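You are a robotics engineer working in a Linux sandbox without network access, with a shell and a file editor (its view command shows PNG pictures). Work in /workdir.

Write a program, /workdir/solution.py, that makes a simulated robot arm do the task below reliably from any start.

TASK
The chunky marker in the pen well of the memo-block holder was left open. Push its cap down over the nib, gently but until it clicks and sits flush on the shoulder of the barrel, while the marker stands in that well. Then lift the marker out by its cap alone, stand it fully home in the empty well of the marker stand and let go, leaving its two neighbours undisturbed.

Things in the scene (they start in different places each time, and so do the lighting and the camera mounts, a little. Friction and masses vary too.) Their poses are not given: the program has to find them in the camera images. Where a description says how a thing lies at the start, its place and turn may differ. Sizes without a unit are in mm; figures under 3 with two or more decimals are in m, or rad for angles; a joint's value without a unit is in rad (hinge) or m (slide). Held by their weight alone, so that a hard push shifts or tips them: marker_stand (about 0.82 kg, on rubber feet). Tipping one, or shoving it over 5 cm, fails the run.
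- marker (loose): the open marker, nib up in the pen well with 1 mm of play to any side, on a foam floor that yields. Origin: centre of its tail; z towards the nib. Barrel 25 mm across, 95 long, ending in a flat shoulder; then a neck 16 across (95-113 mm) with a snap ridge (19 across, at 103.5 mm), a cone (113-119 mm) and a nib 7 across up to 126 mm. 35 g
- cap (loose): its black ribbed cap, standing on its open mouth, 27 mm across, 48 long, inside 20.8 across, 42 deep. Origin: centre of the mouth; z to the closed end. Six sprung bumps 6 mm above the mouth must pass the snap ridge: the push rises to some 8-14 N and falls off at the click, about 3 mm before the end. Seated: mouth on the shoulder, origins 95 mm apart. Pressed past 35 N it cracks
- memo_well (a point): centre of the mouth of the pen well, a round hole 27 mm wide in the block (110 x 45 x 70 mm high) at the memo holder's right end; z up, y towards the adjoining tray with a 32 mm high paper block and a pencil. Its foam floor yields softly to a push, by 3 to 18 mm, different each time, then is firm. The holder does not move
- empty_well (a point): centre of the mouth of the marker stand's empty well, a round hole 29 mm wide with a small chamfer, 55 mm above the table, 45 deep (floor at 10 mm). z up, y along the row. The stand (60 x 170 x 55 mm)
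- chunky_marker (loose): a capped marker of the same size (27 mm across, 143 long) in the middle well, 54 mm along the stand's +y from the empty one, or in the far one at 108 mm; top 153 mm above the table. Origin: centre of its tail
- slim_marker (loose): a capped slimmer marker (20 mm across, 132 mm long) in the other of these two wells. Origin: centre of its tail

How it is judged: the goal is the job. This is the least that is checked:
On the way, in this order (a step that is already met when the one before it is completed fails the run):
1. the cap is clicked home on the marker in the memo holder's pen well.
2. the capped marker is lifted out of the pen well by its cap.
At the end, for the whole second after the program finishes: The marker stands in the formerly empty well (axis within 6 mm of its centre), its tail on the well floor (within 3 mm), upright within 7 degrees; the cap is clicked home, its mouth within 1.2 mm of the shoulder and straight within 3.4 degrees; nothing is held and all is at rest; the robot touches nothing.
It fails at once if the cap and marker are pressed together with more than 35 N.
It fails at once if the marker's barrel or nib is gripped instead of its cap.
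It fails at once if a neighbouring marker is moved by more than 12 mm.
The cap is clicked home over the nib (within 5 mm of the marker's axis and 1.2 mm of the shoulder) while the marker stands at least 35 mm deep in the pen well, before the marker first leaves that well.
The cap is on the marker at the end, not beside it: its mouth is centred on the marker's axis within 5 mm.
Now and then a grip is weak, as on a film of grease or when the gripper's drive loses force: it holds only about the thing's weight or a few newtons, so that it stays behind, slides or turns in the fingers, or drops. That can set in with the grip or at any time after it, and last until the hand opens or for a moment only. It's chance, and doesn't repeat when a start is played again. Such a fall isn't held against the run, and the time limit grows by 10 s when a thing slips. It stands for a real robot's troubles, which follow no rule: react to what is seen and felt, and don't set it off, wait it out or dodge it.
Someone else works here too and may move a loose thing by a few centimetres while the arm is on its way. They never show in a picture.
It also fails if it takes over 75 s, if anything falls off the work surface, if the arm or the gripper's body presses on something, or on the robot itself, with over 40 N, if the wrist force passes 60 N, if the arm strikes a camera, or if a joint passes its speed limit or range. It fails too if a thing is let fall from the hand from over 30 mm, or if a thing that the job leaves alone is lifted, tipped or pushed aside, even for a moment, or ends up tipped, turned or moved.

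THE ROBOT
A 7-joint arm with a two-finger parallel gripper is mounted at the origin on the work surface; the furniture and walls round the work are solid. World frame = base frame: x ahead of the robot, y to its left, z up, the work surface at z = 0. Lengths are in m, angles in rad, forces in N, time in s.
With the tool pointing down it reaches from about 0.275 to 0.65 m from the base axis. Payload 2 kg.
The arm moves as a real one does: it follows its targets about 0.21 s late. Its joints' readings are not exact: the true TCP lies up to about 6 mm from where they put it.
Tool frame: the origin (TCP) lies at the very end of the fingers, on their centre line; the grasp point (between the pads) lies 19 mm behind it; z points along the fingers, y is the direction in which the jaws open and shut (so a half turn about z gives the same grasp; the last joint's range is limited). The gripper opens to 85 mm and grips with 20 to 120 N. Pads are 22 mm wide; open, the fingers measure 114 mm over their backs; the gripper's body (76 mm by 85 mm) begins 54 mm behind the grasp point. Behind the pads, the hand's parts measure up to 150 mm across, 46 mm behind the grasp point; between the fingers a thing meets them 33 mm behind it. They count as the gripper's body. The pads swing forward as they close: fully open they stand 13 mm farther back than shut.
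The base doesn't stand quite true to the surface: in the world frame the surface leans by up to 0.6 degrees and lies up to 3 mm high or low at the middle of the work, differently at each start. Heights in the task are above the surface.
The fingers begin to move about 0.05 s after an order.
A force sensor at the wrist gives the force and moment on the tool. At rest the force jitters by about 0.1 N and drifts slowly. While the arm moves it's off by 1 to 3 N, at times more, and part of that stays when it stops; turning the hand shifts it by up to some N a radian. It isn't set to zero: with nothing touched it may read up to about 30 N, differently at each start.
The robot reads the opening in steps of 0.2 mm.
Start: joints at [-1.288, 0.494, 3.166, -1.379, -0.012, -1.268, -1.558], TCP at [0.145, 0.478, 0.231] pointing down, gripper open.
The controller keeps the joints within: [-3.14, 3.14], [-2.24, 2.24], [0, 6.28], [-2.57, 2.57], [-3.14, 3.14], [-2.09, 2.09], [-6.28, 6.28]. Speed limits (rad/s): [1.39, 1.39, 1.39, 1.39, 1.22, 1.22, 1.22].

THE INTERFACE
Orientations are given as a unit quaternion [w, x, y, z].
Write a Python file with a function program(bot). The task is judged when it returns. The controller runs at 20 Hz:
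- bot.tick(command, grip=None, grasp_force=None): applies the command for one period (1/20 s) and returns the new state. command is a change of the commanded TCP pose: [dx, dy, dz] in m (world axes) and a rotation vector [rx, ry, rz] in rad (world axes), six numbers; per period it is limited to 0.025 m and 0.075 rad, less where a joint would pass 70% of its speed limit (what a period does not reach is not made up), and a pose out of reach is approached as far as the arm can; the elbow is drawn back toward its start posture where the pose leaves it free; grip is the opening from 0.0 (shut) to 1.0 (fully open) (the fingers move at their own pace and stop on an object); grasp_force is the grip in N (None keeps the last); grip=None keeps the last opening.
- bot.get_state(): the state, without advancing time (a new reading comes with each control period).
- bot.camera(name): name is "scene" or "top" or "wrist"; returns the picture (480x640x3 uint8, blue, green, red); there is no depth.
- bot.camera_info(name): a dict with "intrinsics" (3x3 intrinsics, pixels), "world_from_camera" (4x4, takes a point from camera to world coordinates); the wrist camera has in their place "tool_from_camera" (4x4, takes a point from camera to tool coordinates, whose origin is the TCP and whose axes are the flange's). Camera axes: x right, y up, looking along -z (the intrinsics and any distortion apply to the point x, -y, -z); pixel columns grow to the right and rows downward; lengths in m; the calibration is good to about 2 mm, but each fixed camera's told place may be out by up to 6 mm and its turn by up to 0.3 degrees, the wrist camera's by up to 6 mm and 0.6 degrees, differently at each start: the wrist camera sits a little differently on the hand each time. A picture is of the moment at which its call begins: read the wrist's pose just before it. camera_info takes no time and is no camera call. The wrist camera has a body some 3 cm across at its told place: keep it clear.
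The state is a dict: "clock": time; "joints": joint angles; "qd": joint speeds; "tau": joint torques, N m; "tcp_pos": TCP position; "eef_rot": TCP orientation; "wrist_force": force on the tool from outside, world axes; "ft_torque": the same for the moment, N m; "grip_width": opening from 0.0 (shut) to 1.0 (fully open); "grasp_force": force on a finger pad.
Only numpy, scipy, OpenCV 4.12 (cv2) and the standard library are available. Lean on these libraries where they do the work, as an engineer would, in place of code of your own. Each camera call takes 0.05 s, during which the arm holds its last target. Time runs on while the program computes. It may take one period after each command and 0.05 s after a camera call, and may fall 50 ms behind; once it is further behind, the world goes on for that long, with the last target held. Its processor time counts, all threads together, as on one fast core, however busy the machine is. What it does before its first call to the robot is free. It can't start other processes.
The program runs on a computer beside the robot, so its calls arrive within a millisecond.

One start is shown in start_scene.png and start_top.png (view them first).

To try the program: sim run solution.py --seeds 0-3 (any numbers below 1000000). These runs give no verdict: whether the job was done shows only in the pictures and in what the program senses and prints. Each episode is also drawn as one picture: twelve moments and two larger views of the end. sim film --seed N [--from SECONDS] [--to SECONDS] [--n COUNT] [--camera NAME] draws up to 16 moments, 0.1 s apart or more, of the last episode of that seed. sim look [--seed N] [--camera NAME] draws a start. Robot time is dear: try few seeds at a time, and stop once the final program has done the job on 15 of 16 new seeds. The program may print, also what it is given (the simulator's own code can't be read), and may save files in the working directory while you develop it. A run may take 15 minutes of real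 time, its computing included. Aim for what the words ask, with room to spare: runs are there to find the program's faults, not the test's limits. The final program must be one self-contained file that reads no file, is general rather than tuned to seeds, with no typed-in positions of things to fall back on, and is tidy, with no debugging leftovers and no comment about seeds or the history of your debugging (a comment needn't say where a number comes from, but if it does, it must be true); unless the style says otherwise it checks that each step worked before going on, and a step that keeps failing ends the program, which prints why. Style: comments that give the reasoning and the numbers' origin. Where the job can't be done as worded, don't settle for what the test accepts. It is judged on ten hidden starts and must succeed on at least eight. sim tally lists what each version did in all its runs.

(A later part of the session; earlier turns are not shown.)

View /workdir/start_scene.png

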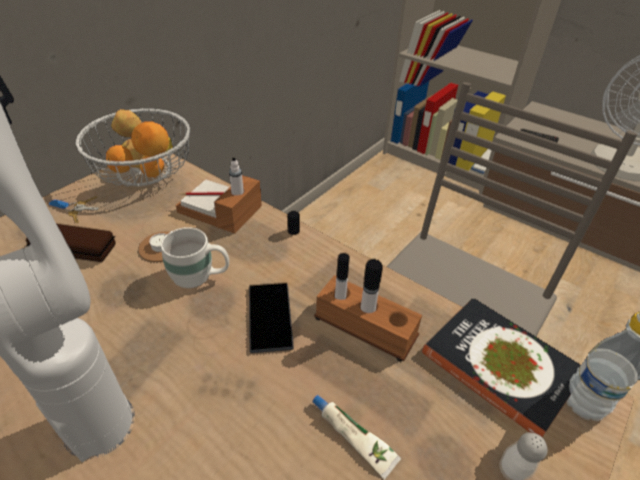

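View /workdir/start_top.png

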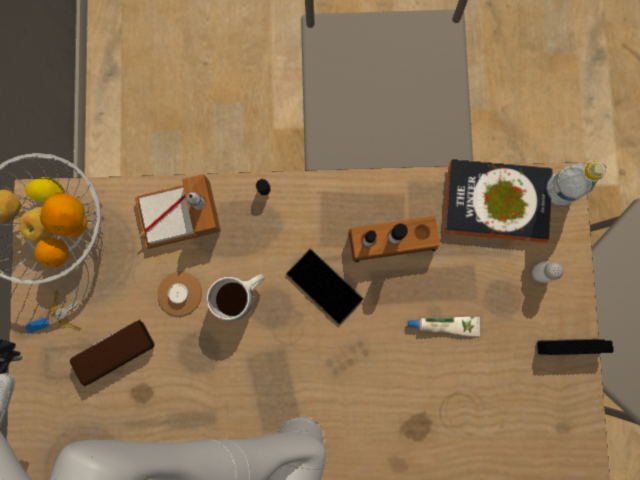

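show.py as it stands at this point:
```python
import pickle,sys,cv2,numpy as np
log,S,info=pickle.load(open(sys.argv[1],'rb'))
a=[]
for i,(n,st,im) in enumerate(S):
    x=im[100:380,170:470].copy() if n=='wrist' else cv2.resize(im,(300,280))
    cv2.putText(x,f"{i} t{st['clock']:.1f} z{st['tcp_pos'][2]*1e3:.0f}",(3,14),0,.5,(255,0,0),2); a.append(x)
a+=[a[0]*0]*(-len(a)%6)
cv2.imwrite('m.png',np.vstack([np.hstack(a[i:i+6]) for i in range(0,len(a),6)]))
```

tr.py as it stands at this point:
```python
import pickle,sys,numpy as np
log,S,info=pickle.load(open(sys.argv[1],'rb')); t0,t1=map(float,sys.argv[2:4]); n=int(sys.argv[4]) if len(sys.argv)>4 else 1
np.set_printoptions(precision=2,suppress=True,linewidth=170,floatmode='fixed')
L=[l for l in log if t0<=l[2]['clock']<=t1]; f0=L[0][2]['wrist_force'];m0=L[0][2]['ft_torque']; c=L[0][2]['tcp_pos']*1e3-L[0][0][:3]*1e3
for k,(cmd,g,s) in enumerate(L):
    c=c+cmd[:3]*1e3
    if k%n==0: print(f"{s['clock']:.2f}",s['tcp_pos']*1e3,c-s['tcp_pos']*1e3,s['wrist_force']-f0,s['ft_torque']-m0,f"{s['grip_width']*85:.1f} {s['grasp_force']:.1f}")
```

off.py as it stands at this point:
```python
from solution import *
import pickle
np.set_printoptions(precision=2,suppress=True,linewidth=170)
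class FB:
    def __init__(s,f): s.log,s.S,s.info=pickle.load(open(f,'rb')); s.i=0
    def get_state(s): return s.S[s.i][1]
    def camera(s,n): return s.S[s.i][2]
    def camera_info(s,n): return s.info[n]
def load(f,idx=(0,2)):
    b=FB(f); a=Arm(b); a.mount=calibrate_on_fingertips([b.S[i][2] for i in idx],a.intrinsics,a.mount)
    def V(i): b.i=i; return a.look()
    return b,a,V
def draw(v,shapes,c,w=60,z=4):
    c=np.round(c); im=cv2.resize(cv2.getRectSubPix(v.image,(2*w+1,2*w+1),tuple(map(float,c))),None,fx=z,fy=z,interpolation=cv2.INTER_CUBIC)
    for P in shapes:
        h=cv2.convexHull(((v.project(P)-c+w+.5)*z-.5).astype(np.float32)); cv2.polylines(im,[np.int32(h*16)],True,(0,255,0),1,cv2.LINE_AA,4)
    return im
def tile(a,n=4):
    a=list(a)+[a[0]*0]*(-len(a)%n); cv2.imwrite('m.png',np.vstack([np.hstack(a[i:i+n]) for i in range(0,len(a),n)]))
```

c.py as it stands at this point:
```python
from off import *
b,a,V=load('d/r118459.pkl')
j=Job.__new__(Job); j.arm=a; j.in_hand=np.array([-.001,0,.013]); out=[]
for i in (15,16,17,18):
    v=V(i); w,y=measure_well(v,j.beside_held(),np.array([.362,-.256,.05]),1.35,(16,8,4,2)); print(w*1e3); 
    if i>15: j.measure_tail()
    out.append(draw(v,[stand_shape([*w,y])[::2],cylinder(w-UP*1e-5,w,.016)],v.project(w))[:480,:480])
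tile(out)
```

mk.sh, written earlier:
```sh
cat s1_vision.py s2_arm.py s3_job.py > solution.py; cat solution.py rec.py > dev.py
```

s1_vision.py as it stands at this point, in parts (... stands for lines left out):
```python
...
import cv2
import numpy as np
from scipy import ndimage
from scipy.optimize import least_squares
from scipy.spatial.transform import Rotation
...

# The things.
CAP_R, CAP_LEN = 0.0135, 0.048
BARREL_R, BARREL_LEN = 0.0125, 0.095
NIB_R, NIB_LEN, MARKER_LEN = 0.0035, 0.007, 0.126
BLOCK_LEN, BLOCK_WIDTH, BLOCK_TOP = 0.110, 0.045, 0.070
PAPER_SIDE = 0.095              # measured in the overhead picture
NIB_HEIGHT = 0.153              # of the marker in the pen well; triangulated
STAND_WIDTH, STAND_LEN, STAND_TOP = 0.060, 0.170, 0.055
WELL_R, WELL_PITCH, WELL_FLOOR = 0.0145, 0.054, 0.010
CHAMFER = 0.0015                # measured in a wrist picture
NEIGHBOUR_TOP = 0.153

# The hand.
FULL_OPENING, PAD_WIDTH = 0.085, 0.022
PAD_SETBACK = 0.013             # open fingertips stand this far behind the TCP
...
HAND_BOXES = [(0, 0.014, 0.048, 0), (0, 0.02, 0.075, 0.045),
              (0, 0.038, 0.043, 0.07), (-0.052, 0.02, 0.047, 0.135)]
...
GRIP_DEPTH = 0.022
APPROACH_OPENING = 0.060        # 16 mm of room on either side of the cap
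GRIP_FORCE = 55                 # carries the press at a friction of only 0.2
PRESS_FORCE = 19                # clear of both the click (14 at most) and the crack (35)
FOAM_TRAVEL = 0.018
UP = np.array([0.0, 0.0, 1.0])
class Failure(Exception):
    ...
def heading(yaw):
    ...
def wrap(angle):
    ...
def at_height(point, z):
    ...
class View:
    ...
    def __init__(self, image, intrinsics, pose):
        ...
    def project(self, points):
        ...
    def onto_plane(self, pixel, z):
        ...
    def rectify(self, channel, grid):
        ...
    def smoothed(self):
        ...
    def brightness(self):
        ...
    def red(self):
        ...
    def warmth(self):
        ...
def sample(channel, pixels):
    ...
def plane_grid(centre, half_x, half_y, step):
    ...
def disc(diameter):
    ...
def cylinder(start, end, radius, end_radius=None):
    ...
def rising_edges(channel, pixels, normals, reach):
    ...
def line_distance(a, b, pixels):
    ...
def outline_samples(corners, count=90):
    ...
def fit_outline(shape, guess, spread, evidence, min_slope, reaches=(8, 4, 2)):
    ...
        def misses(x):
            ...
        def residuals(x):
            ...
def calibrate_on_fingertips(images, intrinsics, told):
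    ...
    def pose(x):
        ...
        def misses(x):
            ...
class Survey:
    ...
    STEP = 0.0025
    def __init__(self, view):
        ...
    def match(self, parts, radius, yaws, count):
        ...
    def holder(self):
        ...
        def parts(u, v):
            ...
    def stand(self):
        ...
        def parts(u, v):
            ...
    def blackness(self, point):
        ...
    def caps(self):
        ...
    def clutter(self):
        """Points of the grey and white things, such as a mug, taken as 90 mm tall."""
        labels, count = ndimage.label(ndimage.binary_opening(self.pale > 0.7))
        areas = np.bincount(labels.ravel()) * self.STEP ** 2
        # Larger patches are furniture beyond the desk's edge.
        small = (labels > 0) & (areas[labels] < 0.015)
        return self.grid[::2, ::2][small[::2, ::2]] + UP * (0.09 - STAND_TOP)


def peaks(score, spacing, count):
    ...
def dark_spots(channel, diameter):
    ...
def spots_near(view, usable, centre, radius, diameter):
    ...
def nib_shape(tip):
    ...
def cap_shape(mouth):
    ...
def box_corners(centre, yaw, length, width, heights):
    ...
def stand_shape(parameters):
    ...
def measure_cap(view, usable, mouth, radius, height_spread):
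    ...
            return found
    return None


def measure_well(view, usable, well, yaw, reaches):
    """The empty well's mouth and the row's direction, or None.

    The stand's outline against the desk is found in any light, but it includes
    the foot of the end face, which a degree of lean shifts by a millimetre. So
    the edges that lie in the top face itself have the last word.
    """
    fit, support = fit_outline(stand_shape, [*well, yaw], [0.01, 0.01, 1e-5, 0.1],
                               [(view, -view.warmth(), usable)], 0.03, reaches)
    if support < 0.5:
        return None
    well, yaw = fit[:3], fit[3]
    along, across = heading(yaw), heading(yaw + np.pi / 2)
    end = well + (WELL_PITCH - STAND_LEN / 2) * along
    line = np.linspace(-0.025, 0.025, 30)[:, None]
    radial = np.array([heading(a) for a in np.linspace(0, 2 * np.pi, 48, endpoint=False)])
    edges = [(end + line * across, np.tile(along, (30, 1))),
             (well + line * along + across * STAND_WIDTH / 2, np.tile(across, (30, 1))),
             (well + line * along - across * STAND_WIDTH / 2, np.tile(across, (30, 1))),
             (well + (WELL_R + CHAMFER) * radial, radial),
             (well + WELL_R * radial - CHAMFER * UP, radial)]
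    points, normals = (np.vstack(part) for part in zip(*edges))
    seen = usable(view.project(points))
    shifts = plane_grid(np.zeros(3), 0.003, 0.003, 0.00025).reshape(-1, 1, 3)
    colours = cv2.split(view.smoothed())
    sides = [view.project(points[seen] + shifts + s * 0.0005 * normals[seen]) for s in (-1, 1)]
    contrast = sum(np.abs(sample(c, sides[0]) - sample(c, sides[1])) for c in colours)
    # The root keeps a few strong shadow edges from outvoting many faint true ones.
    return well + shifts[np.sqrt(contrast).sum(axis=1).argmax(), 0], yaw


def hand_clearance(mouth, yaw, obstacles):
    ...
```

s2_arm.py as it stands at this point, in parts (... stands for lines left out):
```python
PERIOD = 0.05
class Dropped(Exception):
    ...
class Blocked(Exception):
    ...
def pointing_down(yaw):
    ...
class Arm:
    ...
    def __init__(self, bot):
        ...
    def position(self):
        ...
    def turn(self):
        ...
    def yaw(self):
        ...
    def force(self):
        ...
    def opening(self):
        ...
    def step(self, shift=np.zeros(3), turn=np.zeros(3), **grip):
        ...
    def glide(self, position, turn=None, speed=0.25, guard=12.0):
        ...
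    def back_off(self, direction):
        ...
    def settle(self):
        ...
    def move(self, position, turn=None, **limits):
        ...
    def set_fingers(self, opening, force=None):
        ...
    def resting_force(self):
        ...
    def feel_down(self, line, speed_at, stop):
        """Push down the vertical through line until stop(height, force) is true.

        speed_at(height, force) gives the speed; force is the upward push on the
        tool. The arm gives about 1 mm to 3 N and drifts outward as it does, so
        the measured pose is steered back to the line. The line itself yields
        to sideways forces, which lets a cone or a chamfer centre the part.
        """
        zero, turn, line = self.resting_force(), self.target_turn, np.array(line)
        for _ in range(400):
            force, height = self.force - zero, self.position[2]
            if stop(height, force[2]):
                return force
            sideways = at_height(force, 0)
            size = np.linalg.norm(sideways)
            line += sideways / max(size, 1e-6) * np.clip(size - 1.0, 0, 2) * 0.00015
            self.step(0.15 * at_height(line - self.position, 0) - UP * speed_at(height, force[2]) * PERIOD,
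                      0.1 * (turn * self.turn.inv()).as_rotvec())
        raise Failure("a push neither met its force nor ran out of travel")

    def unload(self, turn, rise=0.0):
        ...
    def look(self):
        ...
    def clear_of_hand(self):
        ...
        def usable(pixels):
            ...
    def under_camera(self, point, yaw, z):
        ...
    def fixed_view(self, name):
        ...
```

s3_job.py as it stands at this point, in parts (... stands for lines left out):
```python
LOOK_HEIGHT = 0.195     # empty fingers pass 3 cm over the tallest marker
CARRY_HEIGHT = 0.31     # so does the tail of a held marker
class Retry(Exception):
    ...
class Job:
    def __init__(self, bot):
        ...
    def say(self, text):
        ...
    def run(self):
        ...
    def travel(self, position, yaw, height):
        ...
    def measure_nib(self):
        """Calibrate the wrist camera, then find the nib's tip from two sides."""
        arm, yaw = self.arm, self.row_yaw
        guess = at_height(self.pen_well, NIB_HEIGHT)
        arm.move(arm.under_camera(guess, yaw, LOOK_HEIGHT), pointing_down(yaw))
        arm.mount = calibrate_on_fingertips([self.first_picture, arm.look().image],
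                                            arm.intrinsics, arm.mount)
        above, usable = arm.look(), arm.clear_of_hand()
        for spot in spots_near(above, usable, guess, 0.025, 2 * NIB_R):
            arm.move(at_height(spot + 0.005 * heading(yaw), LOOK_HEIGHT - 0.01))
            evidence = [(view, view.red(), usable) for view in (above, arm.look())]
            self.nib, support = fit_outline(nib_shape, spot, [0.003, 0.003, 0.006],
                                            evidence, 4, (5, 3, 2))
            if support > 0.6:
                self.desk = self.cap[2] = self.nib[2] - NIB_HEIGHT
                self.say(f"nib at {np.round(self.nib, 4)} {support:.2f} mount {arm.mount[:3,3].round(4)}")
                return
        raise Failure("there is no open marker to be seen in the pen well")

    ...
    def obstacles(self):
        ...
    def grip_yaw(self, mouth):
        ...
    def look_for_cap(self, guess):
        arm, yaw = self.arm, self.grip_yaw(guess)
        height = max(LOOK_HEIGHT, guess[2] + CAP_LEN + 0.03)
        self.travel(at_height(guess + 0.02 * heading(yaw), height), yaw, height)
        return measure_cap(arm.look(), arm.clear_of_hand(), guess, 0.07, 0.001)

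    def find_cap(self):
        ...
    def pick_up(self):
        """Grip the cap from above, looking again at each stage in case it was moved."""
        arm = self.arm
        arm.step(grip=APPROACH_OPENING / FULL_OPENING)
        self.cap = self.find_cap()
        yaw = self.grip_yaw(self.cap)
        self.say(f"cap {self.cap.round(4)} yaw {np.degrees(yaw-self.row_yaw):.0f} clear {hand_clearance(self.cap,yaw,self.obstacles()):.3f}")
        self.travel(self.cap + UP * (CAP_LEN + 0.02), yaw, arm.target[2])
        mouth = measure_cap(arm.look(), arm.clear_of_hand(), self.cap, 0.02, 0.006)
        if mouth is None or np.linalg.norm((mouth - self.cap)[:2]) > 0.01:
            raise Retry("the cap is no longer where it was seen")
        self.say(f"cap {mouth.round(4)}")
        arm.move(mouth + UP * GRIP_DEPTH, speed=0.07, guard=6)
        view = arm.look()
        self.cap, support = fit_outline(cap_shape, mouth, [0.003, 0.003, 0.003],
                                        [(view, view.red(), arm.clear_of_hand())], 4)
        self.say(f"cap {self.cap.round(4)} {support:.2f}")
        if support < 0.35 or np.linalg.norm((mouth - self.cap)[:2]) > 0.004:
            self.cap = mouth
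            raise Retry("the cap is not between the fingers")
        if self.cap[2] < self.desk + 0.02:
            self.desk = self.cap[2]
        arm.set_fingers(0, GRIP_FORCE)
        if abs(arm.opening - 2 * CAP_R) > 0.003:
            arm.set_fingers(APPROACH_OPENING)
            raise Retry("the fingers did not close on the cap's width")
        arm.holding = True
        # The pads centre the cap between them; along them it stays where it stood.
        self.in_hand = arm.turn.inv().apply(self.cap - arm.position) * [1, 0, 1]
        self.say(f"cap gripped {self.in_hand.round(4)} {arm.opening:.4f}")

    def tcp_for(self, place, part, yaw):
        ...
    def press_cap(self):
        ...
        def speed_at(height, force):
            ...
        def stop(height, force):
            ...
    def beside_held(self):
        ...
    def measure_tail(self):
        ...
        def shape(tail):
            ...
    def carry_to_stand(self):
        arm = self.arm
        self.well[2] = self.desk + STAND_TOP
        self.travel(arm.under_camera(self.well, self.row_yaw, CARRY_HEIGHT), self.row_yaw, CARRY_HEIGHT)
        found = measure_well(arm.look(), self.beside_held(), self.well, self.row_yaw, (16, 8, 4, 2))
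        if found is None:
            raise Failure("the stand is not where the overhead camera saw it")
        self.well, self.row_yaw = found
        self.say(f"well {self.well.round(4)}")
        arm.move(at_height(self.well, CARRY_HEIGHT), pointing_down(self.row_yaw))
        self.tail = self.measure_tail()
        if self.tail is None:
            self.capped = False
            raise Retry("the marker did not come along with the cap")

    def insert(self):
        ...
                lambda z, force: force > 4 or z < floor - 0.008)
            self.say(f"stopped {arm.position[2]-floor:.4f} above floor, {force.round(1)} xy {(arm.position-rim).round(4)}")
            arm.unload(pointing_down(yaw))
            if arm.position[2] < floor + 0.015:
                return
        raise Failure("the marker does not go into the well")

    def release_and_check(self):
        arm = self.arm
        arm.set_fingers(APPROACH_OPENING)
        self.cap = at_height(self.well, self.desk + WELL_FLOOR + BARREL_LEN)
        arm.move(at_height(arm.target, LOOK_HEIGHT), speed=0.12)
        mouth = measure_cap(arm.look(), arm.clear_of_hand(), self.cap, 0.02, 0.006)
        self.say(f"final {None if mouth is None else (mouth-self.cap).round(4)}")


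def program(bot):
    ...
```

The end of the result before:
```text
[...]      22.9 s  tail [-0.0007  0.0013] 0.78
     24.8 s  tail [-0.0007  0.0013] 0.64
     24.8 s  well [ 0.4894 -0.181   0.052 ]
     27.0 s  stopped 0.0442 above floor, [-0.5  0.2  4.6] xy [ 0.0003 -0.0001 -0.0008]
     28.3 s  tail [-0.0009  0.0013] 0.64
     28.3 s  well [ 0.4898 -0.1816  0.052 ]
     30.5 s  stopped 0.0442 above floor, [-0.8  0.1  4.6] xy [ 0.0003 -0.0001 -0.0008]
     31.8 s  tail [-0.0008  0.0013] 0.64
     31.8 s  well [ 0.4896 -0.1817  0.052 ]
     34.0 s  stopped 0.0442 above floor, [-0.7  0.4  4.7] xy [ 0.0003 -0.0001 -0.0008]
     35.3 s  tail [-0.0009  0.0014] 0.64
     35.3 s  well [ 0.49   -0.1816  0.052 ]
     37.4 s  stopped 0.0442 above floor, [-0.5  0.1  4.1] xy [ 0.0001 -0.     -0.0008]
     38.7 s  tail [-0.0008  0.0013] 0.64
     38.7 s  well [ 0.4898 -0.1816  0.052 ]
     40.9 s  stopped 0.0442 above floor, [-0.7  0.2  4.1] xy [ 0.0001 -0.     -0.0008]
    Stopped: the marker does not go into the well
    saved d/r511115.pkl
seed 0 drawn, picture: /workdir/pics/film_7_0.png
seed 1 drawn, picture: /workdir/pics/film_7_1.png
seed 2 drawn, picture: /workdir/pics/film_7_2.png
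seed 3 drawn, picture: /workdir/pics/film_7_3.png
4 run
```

```bash
cd /workdir; python3 show.py d/r511115.pkl; cp m.png m2.png; python3 tr.py d/r782808.pkl 13.3 18 2;  python3 tr.py d/r782808.pkl 25.5 31 4
cat > c.py <<'E'
from off import *
out=[]
for f,i0,w0,y0 in (('d/r511115.pkl',0,[.4859,-.1762,.052],2.3),('d/r782808.pkl',0,[.3518,-.2974,.0536],1.4)):
  b,a,V=load(f)
  j=Job.__new__(Job); j.arm=a; j.in_hand=np.array([0,0,.0195])
  idx=[i for i,s in enumerate(b.S) if s[1]['tcp_pos'][1]<-.1][:4]
  for i in idx:
    v=V(i); w,y=measure_well(v,j.beside_held(),np.array(w0),y0,(16,8,4,2)); print(i,w*1e3,y); 
    out.append(draw(v,[stand_shape([*w,y]),stand_shape([*w,y])[::2],cylinder(w-UP*1e-5,w,.016)],v.project(w))[:480,:480])
tile(out)
E
python3 c.py
```

View /workdir/m.png

View /workdir/m2.png

```text
13.30 [458.48 225.17 177.23] [0.00 0.00 0.00] [0.00 0.00 0.00] [0.00 0.00 0.00] 25.8 54.2
13.40 [458.49 225.17 174.73] [-0.00  0.01 -0.00] [-0.22  0.20  0.37] [0.01 0.02 0.00] 25.8 54.2
13.50 [458.48 225.17 172.23] [ 0.01  0.01 -0.00] [-0.45  0.37  0.29] [ 0.02 -0.01 -0.02] 25.8 54.2
13.60 [458.49 225.18 169.73] [ 0.00  0.00 -0.00] [-0.34  0.24  0.17] [ 0.01  0.00 -0.01] 25.8 54.2
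13.70 [458.49 225.17 167.23] [0.01 0.01 0.00] [-0.16  0.15  0.32] [ 0.02 -0.01 -0.02] 25.8 54.2
13.80 [458.50 225.18 164.74] [-0.00  0.00 -0.00] [-0.46 -0.18  0.64] [ 0.01 -0.00 -0.01] 25.8 54.2
13.90 [458.50 225.17 162.24] [ 0.00  0.01 -0.01] [-0.50  0.07  0.58] [ 0.01  0.01 -0.02] 25.8 54.2
14.00 [458.49 225.17 159.81] [0.01 0.01 1.42] [-0.36  0.49  0.70] [ 0.01  0.01 -0.00] 25.8 54.2
14.10 [458.46 225.16 157.90] [0.05 0.03 2.33] [-0.44  0.44  0.74] [ 0.02  0.01 -0.01] 25.8 54.2
14.20 [458.51 225.19 156.52] [0.01 0.00 2.71] [-0.17  0.35  0.40] [ 0.00 -0.01 -0.02] 25.8 54.2
14.30 [458.50 225.18 155.34] [0.02 0.01 2.89] [-0.19  0.42  0.50] [0.02 0.01 0.01] 25.8 54.2
14.40 [458.51 225.19 154.29] [ 0.01 -0.01  2.95] [-0.07  0.00  0.31] [ 0.02  0.00 -0.00] 25.8 54.2
14.50 [458.52 225.21 153.27] [-0.00 -0.03  2.96] [-0.18  0.41  0.73] [ 0.02  0.00 -0.03] 25.8 54.2
14.60 [458.56 225.23 152.34] [-0.06 -0.06  2.89] [-0.23  0.42  0.93] [ 0.02  0.01 -0.01] 25.8 54.2
14.70 [458.65 225.28 151.50] [-0.17 -0.12  2.73] [-0.15  0.18  1.50] [ 0.02 -0.01 -0.02] 25.8 54.3
14.80 [458.69 225.30 150.60] [-0.26 -0.18  2.64] [-0.27  0.19  1.28] [ 0.02  0.00 -0.02] 25.8 54.2
14.90 [458.65 225.29 149.61] [-0.28 -0.20  2.62] [-0.40  0.08  1.20] [ 0.02 -0.00 -0.01] 25.8 54.2
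15.00 [458.61 225.26 148.62] [-0.28 -0.20  2.61] [-0.33  0.15  1.14] [ 0.04  0.00 -0.01] 25.8 54.2
15.10 [458.58 225.23 147.63] [-0.28 -0.19  2.60] [-0.18  0.52  1.48] [ 0.00  0.00 -0.02] 25.8 54.2
15.20 [458.54 225.20 146.63] [-0.26 -0.18  2.60] [-0.33  0.07  1.29] [ 0.02  0.00 -0.02] 25.8 54.2
15.30 [458.52 225.18 145.63] [-0.24 -0.16  2.60] [-0.25  0.18  1.20] [ 0.04 -0.00  0.01] 25.8 54.2
15.40 [458.49 225.17 144.63] [-0.22 -0.15  2.61] [-0.24  0.17  1.55] [ 0.00  0.01 -0.01] 25.8 54.3
15.50 [458.66 225.29 143.93] [-0.40 -0.27  2.30] [-0.17  0.13  3.37] [ 0.05  0.01 -0.01] 25.8 54.4
15.60 [458.99 225.47 143.52] [-0.80 -0.49  1.71] [-0.25 -0.11  4.99] [ 0.02  0.01 -0.01] 25.8 54.6
15.70 [459.27 225.58 143.10] [-1.24 -0.70  1.13] [-0.26  0.21  6.30] [ 0.02  0.01 -0.02] 25.8 54.7
15.80 [459.48 225.64 142.65] [-1.71 -0.89  0.58] [-0.15  0.28  7.44] [-0.01 -0.02 -0.01] 25.8 54.9
15.90 [459.62 225.64 142.14] [-2.15 -1.03  0.09] [-0.03  0.22  8.25] [ 0.04  0.00 -0.03] 25.8 55.1
16.00 [459.60 225.64 141.54] [-2.46 -1.17 -0.29] [-0.24  0.24  9.34] [-0.03  0.02 -0.01] 25.8 55.1
16.10 [459.56 225.62 141.04] [-2.75 -1.28 -0.69] [-0.06  0.18 10.95] [-0.05  0.04 -0.03] 25.8 55.2
16.20 [458.61 225.17 139.06] [-2.11 -0.96  0.39] [-0.62  0.25  2.95] [ 0.21  0.06 -0.02] 25.8 54.6
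16.30 [458.39 225.61 138.28] [-1.87 -1.42  0.17] [-0.08  0.77  8.48] [ 0.22 -0.01 -0.02] 25.8 55.0
16.40 [458.56 225.82 138.03] [-2.02 -1.78 -0.51] [-0.76  0.68 10.64] [ 0.20  0.09 -0.02] 25.8 55.3
16.50 [458.75 225.92 137.79] [-2.24 -2.08 -1.07] [-0.80  0.77 12.44] [ 0.15  0.18 -0.02] 25.8 55.6
16.60 [458.93 225.93 137.57] [-2.51 -2.31 -1.52] [-1.09  0.56 14.24] [0.12 0.26 0.00] 25.8 55.8
16.70 [459.07 225.91 137.38] [-2.80 -2.51 -1.89] [-1.32  0.67 15.43] [ 0.14  0.34 -0.03] 25.8 55.9
16.80 [459.19 225.85 137.24] [-3.11 -2.67 -2.22] [-1.27  0.68 16.66] [ 0.13  0.37 -0.00] 25.8 56.0
16.90 [459.23 225.80 137.12] [-3.40 -2.80 -2.49] [-1.27  0.78 17.42] [ 0.14  0.40 -0.03] 25.8 56.1
17.00 [459.23 225.75 137.01] [-3.66 -2.91 -2.72] [-1.41  0.66 18.16] [ 0.16  0.40 -0.01] 25.8 56.2
17.10 [459.18 225.70 136.93] [-3.89 -2.99 -2.93] [-1.23  0.87 18.76] [ 0.18  0.38 -0.01] 25.8 56.3
17.20 [459.07 225.63 136.85] [-4.06 -3.04 -3.10] [-1.23  0.65 19.20] [ 0.20  0.35 -0.01] 25.8 56.3
17.30 [458.98 225.60 136.79] [-4.24 -3.11 -3.27] [-1.36  0.72 19.52] [0.19 0.34 0.00] 25.8 56.4
17.40 [458.90 225.57 136.76] [-4.04 -2.98 -3.00] [-1.31  0.80 19.82] [0.21 0.30 0.01] 25.8 56.4
17.50 [458.86 225.57 136.79] [-3.40 -2.54 -1.87] [-1.18  0.79 19.13] [ 0.21  0.28 -0.01] 25.8 56.4
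17.60 [458.88 225.64 136.99] [-2.35 -1.82  0.03] [-1.09  0.70 16.82] [ 0.20  0.28 -0.01] 25.8 56.3
17.70 [458.98 225.79 137.39] [-1.27 -1.10  1.91] [-1.19  0.69 13.71] [ 0.16  0.28 -0.01] 25.8 55.9
17.80 [459.14 225.99 137.91] [-0.55 -0.66  3.09] [-1.07  0.75 10.32] [ 0.11  0.27 -0.02] 25.8 55.5
17.90 [459.30 226.17 138.36] [-0.39 -0.61  3.26] [-1.10  0.65  7.51] [0.10 0.27 0.01] 25.8 55.2
18.00 [459.45 226.27 138.61] [-0.52 -0.69  3.05] [-0.97  0.58  6.17] [0.06 0.24 0.00] 25.8 55.0
25.50 [ 350.14 -299.39  182.35] [0.00 0.00 0.00] [0.00 0.00 0.00] [0.00 0.00 0.00] 25.8 54.1
25.70 [ 349.70 -300.14  180.56] [0.44 0.75 1.78] [-0.28 -0.12  0.37] [ 0.03 -0.01  0.00] 25.8 54.1
25.95 [ 349.67 -300.30  180.26] [0.47 0.91 2.09] [-0.14  0.11  0.34] [ 0.01 -0.01  0.01] 25.8 54.1
26.15 [ 349.69 -300.33  180.18] [0.49 0.91 0.97] [-0.14 -0.15  0.36] [ 0.01 -0.01  0.02] 25.8 54.1
26.35 [ 349.74 -300.38  178.83] [ 0.48  0.92 -0.08] [-0.08 -0.17  0.24] [ 0.01  0.00 -0.00] 25.8 54.1
26.55 [ 349.76 -300.39  176.61] [ 0.48  0.91 -0.27] [-0.14 -0.11 -0.02] [ 0.01 -0.02 -0.00] 25.8 54.1
26.75 [ 349.78 -300.41  174.24] [ 0.48  0.92 -0.29] [-0.24 -0.23  0.07] [ 0.01  0.00 -0.00] 25.8 54.1
26.95 [ 349.79 -300.42  171.85] [ 0.46  0.93 -0.30] [-0.27 -0.16  0.13] [ 0.01 -0.02  0.01] 25.8 54.1
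27.15 [ 349.79 -300.42  169.44] [ 0.46  0.93 -0.30] [-0.03 -0.16  0.20] [ 0.02 -0.02 -0.01] 25.8 54.1
27.35 [ 349.79 -300.41  167.05] [ 0.46  0.93 -0.30] [-0.04  0.05 -0.07] [ 0.01  0.00 -0.00] 25.8 54.1
27.55 [ 350.05 -300.54  165.22] [ 0.18  1.07 -0.87] [-0.16  0.28  0.81] [ 0.03 -0.00  0.00] 25.8 54.3
27.75 [ 349.79 -300.35  162.33] [ 0.35  0.90 -1.28] [-0.27  0.02  0.38] [ 0.06 -0.02  0.02] 25.8 54.2
27.95 [ 349.76 -300.35  158.45] [ 0.40  0.86 -3.41] [-0.20 -0.12  0.51] [ 0.04 -0.02  0.02] 25.8 54.2
28.15 [ 349.76 -300.35  152.90] [ 0.41  0.82 -3.85] [ 0.21  0.24 -0.23] [ 0.07 -0.01  0.01] 25.8 54.2
28.35 [ 349.77 -300.36  146.95] [ 0.43  0.79 -3.91] [-0.22  0.31  0.24] [ 0.06 -0.01 -0.01] 25.8 54.2
28.55 [ 349.79 -300.36  140.97] [ 0.41  0.75 -3.92] [-0.16  0.14  0.11] [ 0.09 -0.02  0.00] 25.8 54.2
28.75 [ 349.80 -300.34  135.07] [ 0.39  0.70 -2.23] [-0.51  0.23  0.41] [ 0.11 -0.04  0.00] 25.8 54.2
28.95 [ 349.76 -300.33  131.09] [ 0.44  0.63 -0.65] [-0.05  0.60  0.50] [ 0.12 -0.00 -0.01] 25.8 54.2
29.15 [ 349.81 -300.37  128.42] [ 0.38  0.64 -0.38] [0.12 0.18 0.49] [ 0.13 -0.01 -0.01] 25.8 54.3
29.35 [ 349.83 -300.37  125.99] [ 0.35  0.61 -0.34] [-0.05  0.57  0.91] [ 0.14 -0.04 -0.01] 25.8 54.3
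29.55 [ 349.82 -300.38  123.59] [ 0.33  0.60 -0.34] [-0.13  0.70  0.32] [ 0.15 -0.04 -0.01] 25.8 54.3
29.75 [ 349.82 -300.37  121.20] [ 0.31  0.56 -0.35] [-0.09  1.08  1.58] [ 0.19 -0.01  0.01] 25.8 54.3
29.95 [ 350.40 -300.61  120.93] [-0.08  1.15  1.59] [-1.28  1.88  7.27] [ 0.49  0.30 -0.01] 25.8 55.0
30.15 [ 350.24 -300.34  121.15] [0.11 0.94 1.70] [-0.47  0.58  2.29] [0.20 0.08 0.00] 25.8 54.5
30.35 [ 350.06 -300.44  120.99] [0.29 1.03 1.85] [-0.05  0.13  0.66] [ 0.03 -0.00 -0.00] 46.4 0.0
30.55 [ 350.01 -300.44  120.97] [0.34 1.04 1.87] [-0.10 -0.18  0.71] [ 0.02 -0.02  0.01] 60.1 0.0
30.75 [ 349.97 -300.42  121.12] [0.38 1.01 4.98] [-0.29  0.18  0.66] [ 0.00 -0.02 -0.01] 60.1 0.0
30.95 [ 349.80 -300.26  127.01] [ 0.55  0.86 18.61] [-0.44 -0.14  0.99] [ 0.02 -0.01  0.01] 60.1 0.0
10 [ 485.98 -176.26   52.  ] 2.2579971601338378
11 [ 489.63 -179.14   52.  ] 2.2554651458627224
12 [ 489.38 -180.75   52.  ] 2.255982013895894
13 [ 489.3  -180.94   52.  ] 2.259254265743835
10 [ 351.76 -297.43   53.6 ] 1.4492381533257932
11 [ 352.23 -298.14   53.6 ] 1.4420218392813515
12 [ 350.58 -300.25   53.6 ] 1.4491630605637718
13 [ 350.55 -300.27   53.6 ] 1.4517861650116688
```

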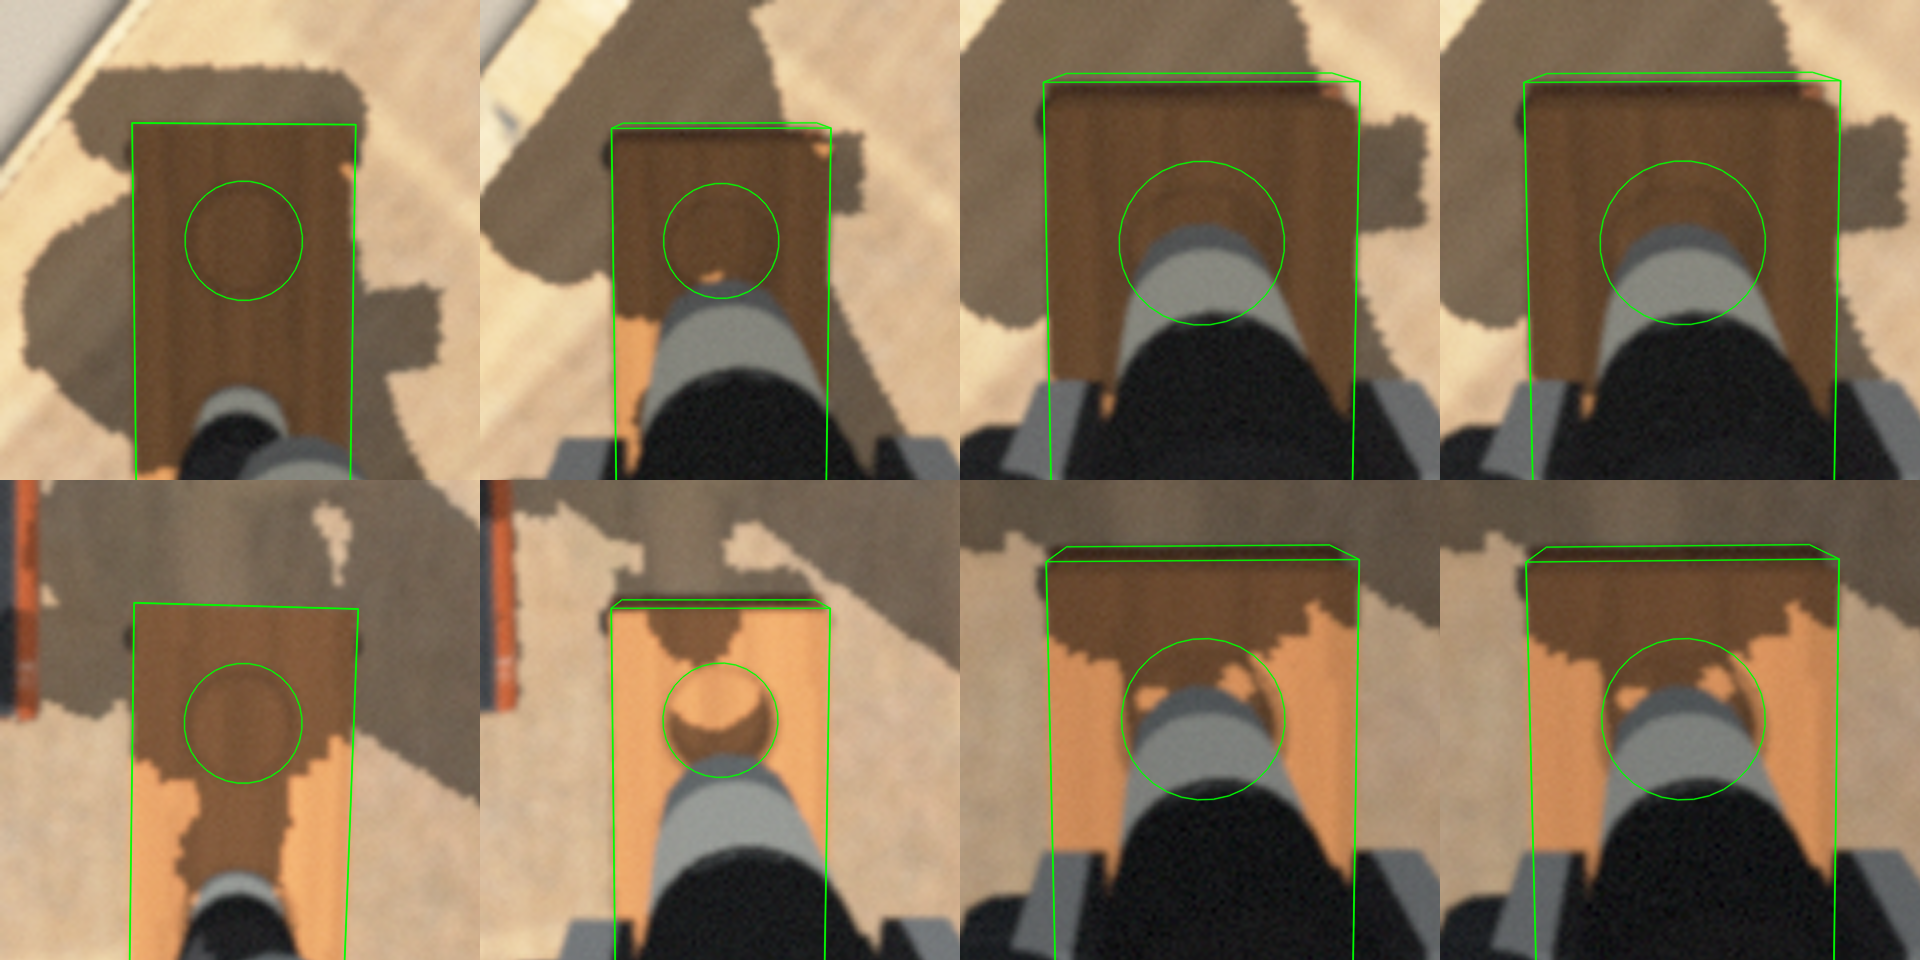

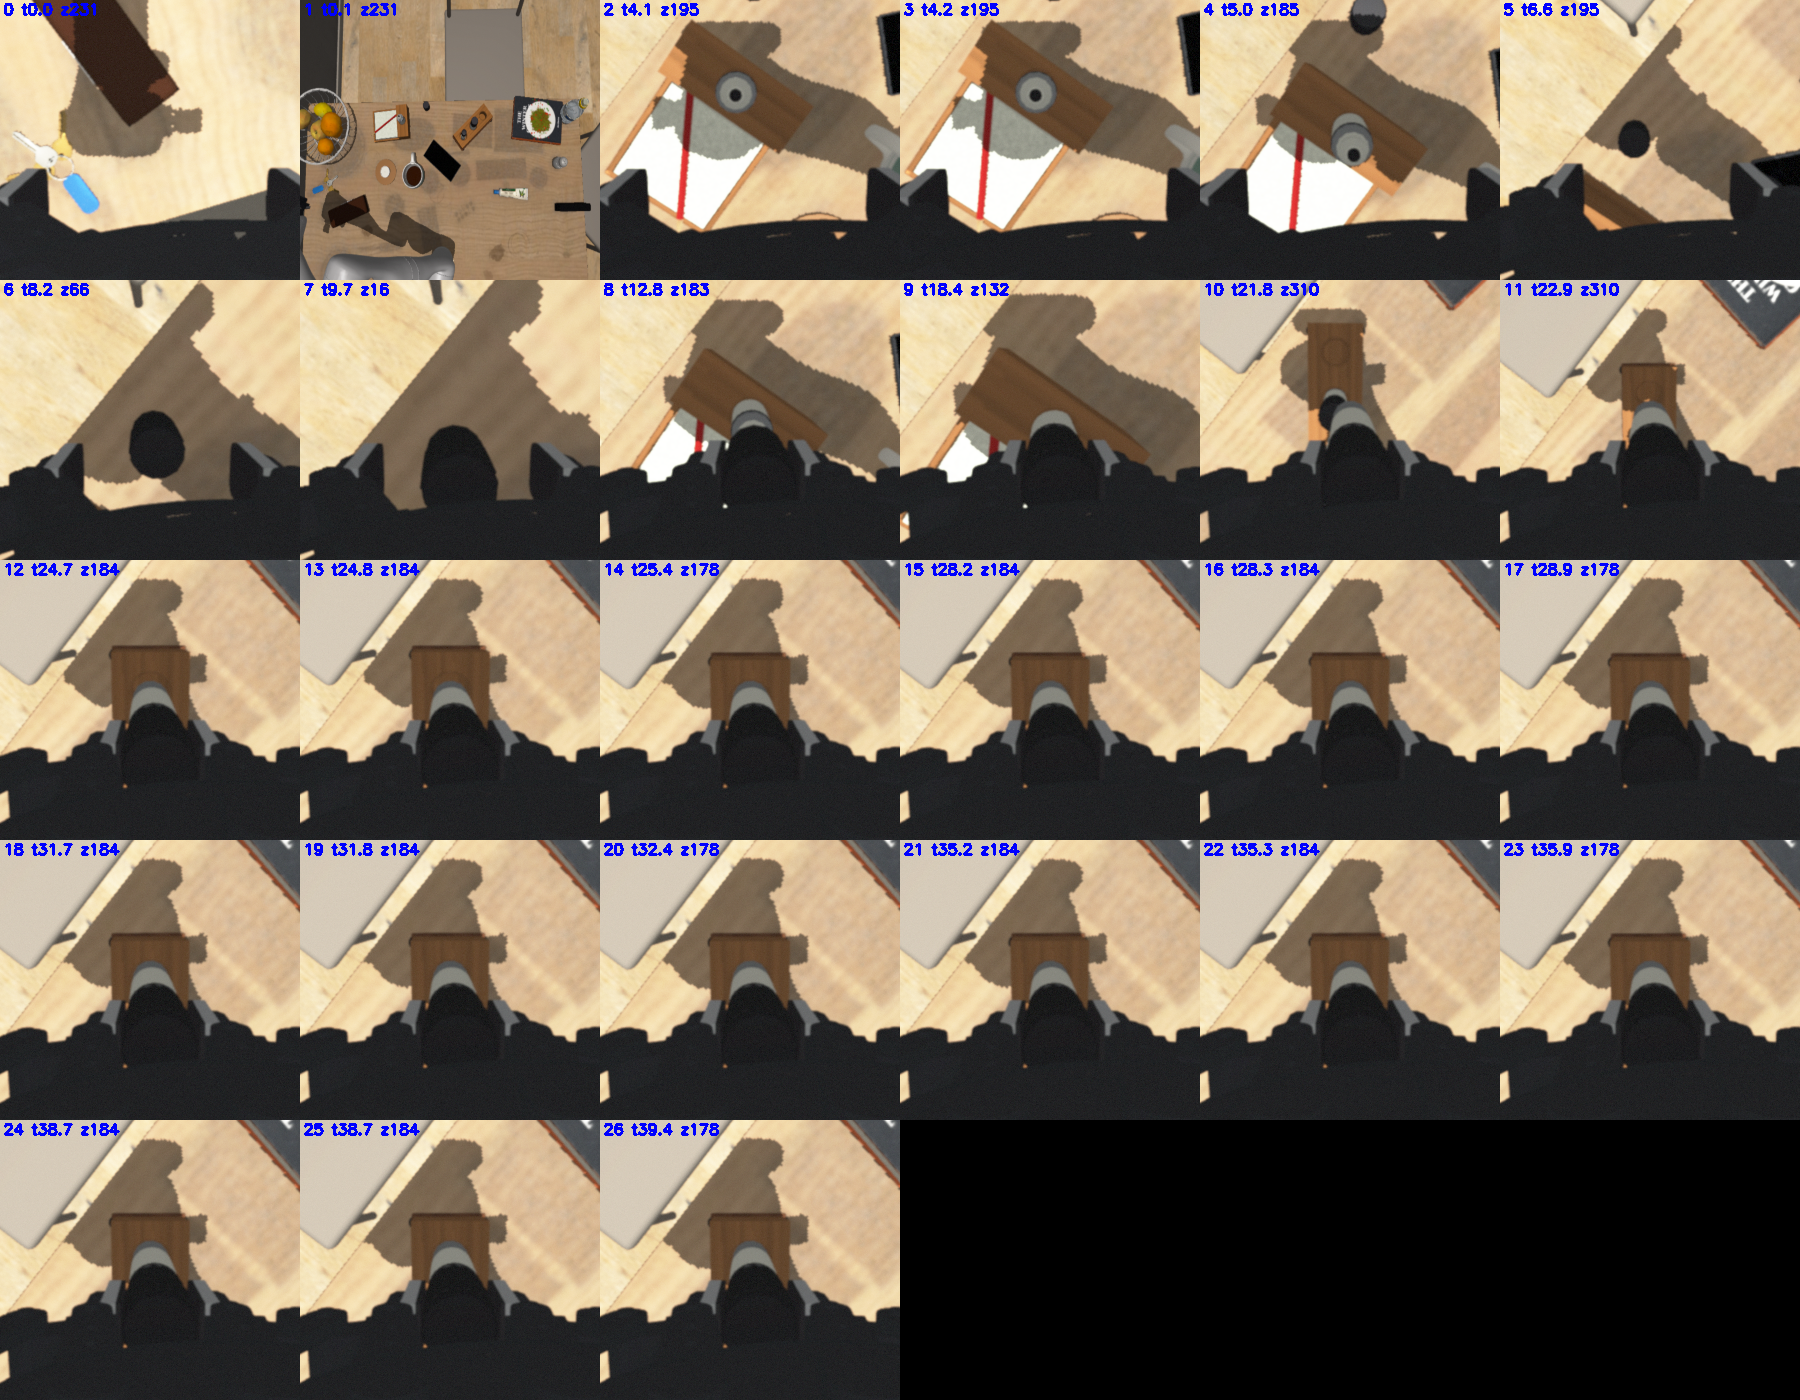

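```bash
cd /workdir; python3 - <<'E'
s=open('s1_vision.py').read()
s=s.replace("NIB_HEIGHT = 0.153              # of the marker in the pen well; triangulated","NIB_HEIGHT = 0.158              # about, in the pen well; triangulated on every run")
s=s.replace('''    The stand's outline against the desk is found in any light, but it includes
    the foot of the end face, which a degree of lean shifts by a millimetre. So
    the edges that lie in the top face itself have the last word.
''','''    In shadow the well itself all but vanishes, so the stand's outline is fitted
    first, by colour. That is up to a pixel off beside a shadow, so the plain
    edges of the top face and the rim have the last word. The camera must be
    above the top face: a side face in view would add a rival edge.
''')
s=s.replace("shifts = plane_grid(np.zeros(3), 0.003, 0.003, 0.00025)","shifts = plane_grid(np.zeros(3), 0.002, 0.002, 0.00025)")
s=s.replace('''        labels, count = ndimage.label(ndimage.binary_opening(self.pale > 0.7))
''','''        light = self.view.rectify(self.brightness, self.grid) > -0.5
        labels, _ = ndimage.label(ndimage.binary_opening(light & (self.pale > 0.7)))
''')
open('s1_vision.py','w').write(s)
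s=open('s2_arm.py').read()
s=s.replace('''        zero, turn, line = self.resting_force(), self.target_turn, np.array(line)
''','''        zero, turn, give = self.resting_force(), self.target_turn, np.zeros(3)
''')
s=s.replace('''            line += sideways / max(size, 1e-6) * np.clip(size - 1.0, 0, 2) * 0.00015
            self.step(0.15 * at_height(line - self.position, 0) - UP * speed_at(height, force[2]) * PERIOD,
                      0.1 * (turn * self.turn.inv()).as_rotvec())
''','''            # The first newton may be the sensor's own error on the move.
            give += sideways / max(size, 1e-6) * np.clip(size - 1.0, 0, 2) * 0.00015
            give = np.clip(give, -0.002, 0.002)
            steer = 0.15 * at_height(line + give - self.position, 0)
            self.step(steer - UP * speed_at(height, force[2]) * PERIOD,
                      0.1 * (turn * self.turn.inv()).as_rotvec())
''')
open('s2_arm.py','w').write(s)
s=open('s3_job.py').read()
s=s.replace("                self.desk = self.cap[2] = self.nib[2] - NIB_HEIGHT\n","")
s=s.replace("[0.003, 0.003, 0.006],\n","[0.003, 0.003, 0.01],\n")
s=s.replace("guess, 0.07, 0.001)","guess, 0.07, 0.002)").replace("self.cap, 0.02, 0.006)\n        if mouth","self.cap, 0.02, 0.008)\n        if mouth")
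a=s.index("        arm.move(at_height(self.well, CARRY_HEIGHT)"); b=s.index("    def release_and_check")
s=s[:a]+'''        # The close look is taken with the tail about as far from the camera as
        # the well, so that an error in the camera's tilt drops out between them.
        # Here the camera is above the stand's corner and the marker hangs 19 mm
        # clear of its neighbour.
        row, side = heading(self.row_yaw), heading(self.row_yaw - np.pi / 2)
        self.tail = self.in_hand + UP * BARREL_LEN
        beside = self.tcp_for(self.well + 0.022 * row + 0.032 * side + 0.03 * UP, self.tail, self.row_yaw)
        arm.glide(at_height(beside, CARRY_HEIGHT), pointing_down(self.row_yaw))
        arm.settle()
        arm.move(beside, speed=0.12, guard=6)
        found = measure_well(arm.look(), self.beside_held(), self.well, self.row_yaw, (8, 4, 2))
        if found is not None:
            self.well = found[0]
        self.say(f"well {self.well.round(4)}")

    def insert(self):
        arm, yaw = self.arm, self.row_yaw
        arm.move(self.tcp_for(self.well + 0.03 * UP, self.tail, yaw), speed=0.1, guard=6)
        self.tail = self.measure_tail()
        if self.tail is None:
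            self.capped = False
            raise Retry("the marker did not come along with the cap")
        for along, across in ((0, 0), (1, 0), (-1, 0), (0, 1), (0, -1)):
            nudge = 0.003 * (along * heading(yaw) + across * heading(yaw + np.pi / 2))
            rim = self.tcp_for(self.well + nudge, self.tail, yaw)
            floor = rim[2] - (STAND_TOP - WELL_FLOOR)
            arm.move(rim + 0.008 * UP, speed=0.04, guard=5)
            arm.look()
            force = arm.feel_down(
                rim, lambda z, force: 0.03 if floor + 0.015 < z < rim[2] - 0.005 else 0.012,
                lambda z, force: force > 4 or z < floor - 0.008)
            self.say(f"stopped {arm.position[2]-floor:.4f} above floor, {force.round(1)} xy {(arm.position-rim).round(4)}")
            arm.unload(pointing_down(yaw))
            if arm.position[2] < floor + 0.015:
                return
        raise Failure("the marker does not go into the well")

'''+s[b:]
open('s3_job.py','w').write(s)
E
sh mk.sh; sim run dev.py --seeds 3-8
```

```text
seed 3: ran (35.29 s, 0.59 s of it while the program computed)
  peaks (forces smoothed over 0.04 s; joint_speed as a share of its limit): {'wrist_N': 18.94, 'joint_speed': 0.58}; upsets: ['cap was moved 25 mm at 3.3 s']
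  printed:
      5.0 s  nib at [0.4673 0.1631 0.1522] 1.00 mount [-0.0474  0.004  -0.1504]
      6.6 s  cap [ 0.5148  0.0874 -0.0044] yaw -30 clear 0.019
      9.1 s  cap [ 0.5137  0.0868 -0.0062]
     10.5 s  cap [ 0.5135  0.0866 -0.005 ] 0.47
     11.0 s  cap gripped [-0.0002 -0.      0.021 ] 0.0258
     13.8 s  press
     18.8 s  pressed [-0.5 -0.1 19. ] depth 0.0124 click True 6.2 xy [ 0.0008  0.0003 -0.0124]
     23.0 s  well [ 0.4864 -0.1761  0.05  ]
     25.8 s  well [ 0.4866 -0.1786  0.05  ]
     27.0 s  tail [0.0004 0.0013] 0.66
     31.7 s  stopped -0.0007 above floor, [-0.4  0.1  4.4] xy [ 0.0001 -0.0001 -0.0457]
     33.9 s  final [-0.001  -0.0012  0.0003]
    saved d/r511115.pkl
seed 4: ran (26.37 s, 0.68 s of it while the program computed)
  peaks (forces smoothed over 0.04 s; joint_speed as a share of its limit): {'wrist_N': 1.08, 'joint_speed': 0.58}
  printed:
      4.1 s  nib at [0.4791 0.2066 0.1531] 1.00 mount [-0.0451  0.0046 -0.1544]
      6.2 s  cap [ 0.449  -0.0548 -0.0025] yaw 0 clear 0.001
      7.8 s  the cap is no longer where it was seen
      9.6 s  cap [ 0.4488 -0.0545 -0.0048] yaw 0 clear 0.000
     11.2 s  the cap is no longer where it was seen
     13.1 s  cap [ 0.4488 -0.0544 -0.0058] yaw 0 clear 0.000
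     14.7 s  the cap is no longer where it was seen
     16.5 s  cap [ 0.4488 -0.0543 -0.0064] yaw 0 clear 0.000
     18.1 s  the cap is no longer where it was seen
     20.0 s  cap [ 0.4488 -0.0543 -0.0069] yaw 0 clear 0.000
     21.6 s  the cap is no longer where it was seen
     23.4 s  cap [ 0.4488 -0.0543 -0.007 ] yaw 0 clear 0.000
     25.0 s  the cap is no longer where it was seen
    Stopped: six tries were not enough
    saved d/r757204.pkl
seed 5: ran (5.39 s, 0.59 s of it while the program computed)
  peaks (forces smoothed over 0.04 s; joint_speed as a share of its limit): {'wrist_N': 1.16, 'joint_speed': 0.38}
  printed:
    Stopped: there is no open marker to be seen in the pen well
    saved d/r423559.pkl
seed 6: ran (37.68 s, 0.78 s of it while the program computed)
  peaks (forces smoothed over 0.04 s; joint_speed as a share of its limit): {'wrist_N': 19.08, 'joint_speed': 0.58}
  printed:
      4.7 s  nib at [0.4671 0.1877 0.1556] 1.00 mount [-0.0481  0.0057 -0.1487]
      7.3 s  cap [ 0.4659  0.0029 -0.004 ] yaw -20 clear 0.011
     10.5 s  cap [ 0.4657  0.0034 -0.0063]
     12.0 s  cap [ 0.4655  0.0028 -0.0033] 0.67
     12.4 s  cap gripped [-0.0006 -0.      0.0193] 0.0260
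     15.4 s  press
     21.1 s  pressed [-1.1  0.3 19.1] depth 0.0179 click True 6.5 xy [ 0.0003  0.0004 -0.0179]
     25.4 s  well [ 0.4987 -0.191   0.0517]
     28.2 s  well [ 0.4982 -0.1934  0.0517]
     29.4 s  tail [-0.0002 -0.0004] 0.66
     34.1 s  stopped 0.0002 above floor, [-0.8  0.4  4.5] xy [ 0.0002 -0.0001 -0.0448]
     36.3 s  final [ 0.0004  0.0003 -0.0016]
    saved d/r170495.pkl
seed 7: stopped at 75.00 s: out of time (75.0 s, 1.16 s of it while the program computed)
  peaks (forces smoothed over 0.04 s; joint_speed as a share of its limit): {'wrist_N': 19.33, 'joint_speed': 0.58}
  printed:
      4.6 s  nib at [0.4232 0.2085 0.1566] 1.00 mount [-0.0479  0.0021 -0.1515]
      6.2 s  cap [ 0.4834  0.1051 -0.0035] yaw 10 clear 0.020
      7.8 s  cap [ 0.4844  0.1057 -0.007 ]
      9.3 s  cap [ 0.4842  0.1046 -0.0009] 0.55
      9.8 s  cap gripped [-0.0013  0.      0.0161] 0.0260
     12.6 s  press
     17.6 s  pressed [-0.8 -0.1 19.3] depth 0.0131 click True 7.1 xy [ 0.0007  0.0004 -0.0131]
     22.4 s  well [ 0.32   -0.2822  0.0541]
     25.2 s  well [ 0.3188 -0.284   0.0541]
     26.4 s  tail [-0.0011 -0.0002] 0.34
     26.4 s  the marker did not come along with the cap
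     29.7 s  press
     34.7 s  pressed [-0.8 -0.5 19. ] depth 0.0130 click False 0.7 xy [-0.     -0.0001 -0.013 ]
     39.4 s  well [ 0.3195 -0.2823  0.0541]
     42.2 s  well [ 0.3189 -0.2843  0.0541]
     43.4 s  tail [-0.0011 -0.0002] 0.34
     43.4 s  the marker did not come along with the cap
     46.7 s  press
     51.7 s  pressed [-0.8 -0.2 19.3] depth 0.0130 click False 1.4 xy [-0.0002 -0.0001 -0.013 ]
     56.5 s  well [ 0.3193 -0.2821  0.0541]
     59.3 s  well [ 0.3188 -0.2843  0.0541]
     60.5 s  tail [-0.0011 -0.0002] 0.40
     60.5 s  the marker did not come along with the cap
     63.7 s  press
     68.8 s  pressed [-0.7 -0.4 19.2] depth 0.0130 click False 0.8 xy [-0.0004 -0.0003 -0.013 ]
     73.5 s  well [ 0.3192 -0.2821  0.0541]
seed 8: ran (42.31 s, 0.71 s of it while the program computed)
  peaks (forces smoothed over 0.04 s; joint_speed as a share of its limit): {'wrist_N': 18.94, 'joint_speed': 0.59}; upsets: ['cap was moved 16 mm at 6.1 s']
  printed:
      4.1 s  nib at [0.4385 0.2098 0.1524] 1.00 mount [-0.0491  0.0025 -0.1517]
      5.6 s  cap [ 0.5002  0.1327 -0.0057] yaw 0 clear 0.000
      7.2 s  the cap is no longer where it was seen
      9.0 s  cap [ 0.5092  0.1467 -0.0099] yaw 0 clear 0.000
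     10.6 s  cap [ 0.51    0.1468 -0.0086]
     12.0 s  cap [ 0.5103  0.1465 -0.0064] 0.68
     12.4 s  cap gripped [-0.0004  0.      0.02  ] 0.0258
     15.1 s  press
     20.4 s  pressed [-1.   0.2 19.1] depth 0.0157 click True 8.9 xy [ 0.0006  0.0004 -0.0157]
     25.0 s  well [ 0.4539 -0.2738  0.0486]
     27.8 s  well [ 0.4535 -0.2769  0.0486]
     29.0 s  tail [-0.0001 -0.001 ] 0.72
     31.4 s  stopped 0.0458 above floor, [-0.7  0.5  4.9] xy [ 0.0004 -0.0001  0.0008]
     33.8 s  stopped 0.0454 above floor, [-0.4  0.6  5.3] xy [ 0.0005 -0.0001  0.0004]
     36.1 s  stopped 0.0459 above floor, [-0.5  0.2  4.1] xy [ 0.0002 -0.0001  0.0009]
     38.4 s  stopped 0.0458 above floor, [-0.5  0.8  5.3] xy [ 0.0004 -0.0001  0.0008]
     40.7 s  stopped 0.0459 above floor, [-0.3  0.3  4.1] xy [ 0.0002 -0.0001  0.0009]
    Stopped: the marker does not go into the well
    saved d/r766724.pkl
seed 3 drawn, picture: /workdir/pics/film_13_3.png
seed 4 drawn, picture: /workdir/pics/film_13_4.png
seed 5 drawn, picture: /workdir/pics/film_13_5.png
seed 6 drawn, picture: /workdir/pics/film_13_6.png
seed 7 drawn, picture: /workdir/pics/film_13_7.png
seed 8 drawn, picture: /workdir/pics/film_13_8.png
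6 run
```

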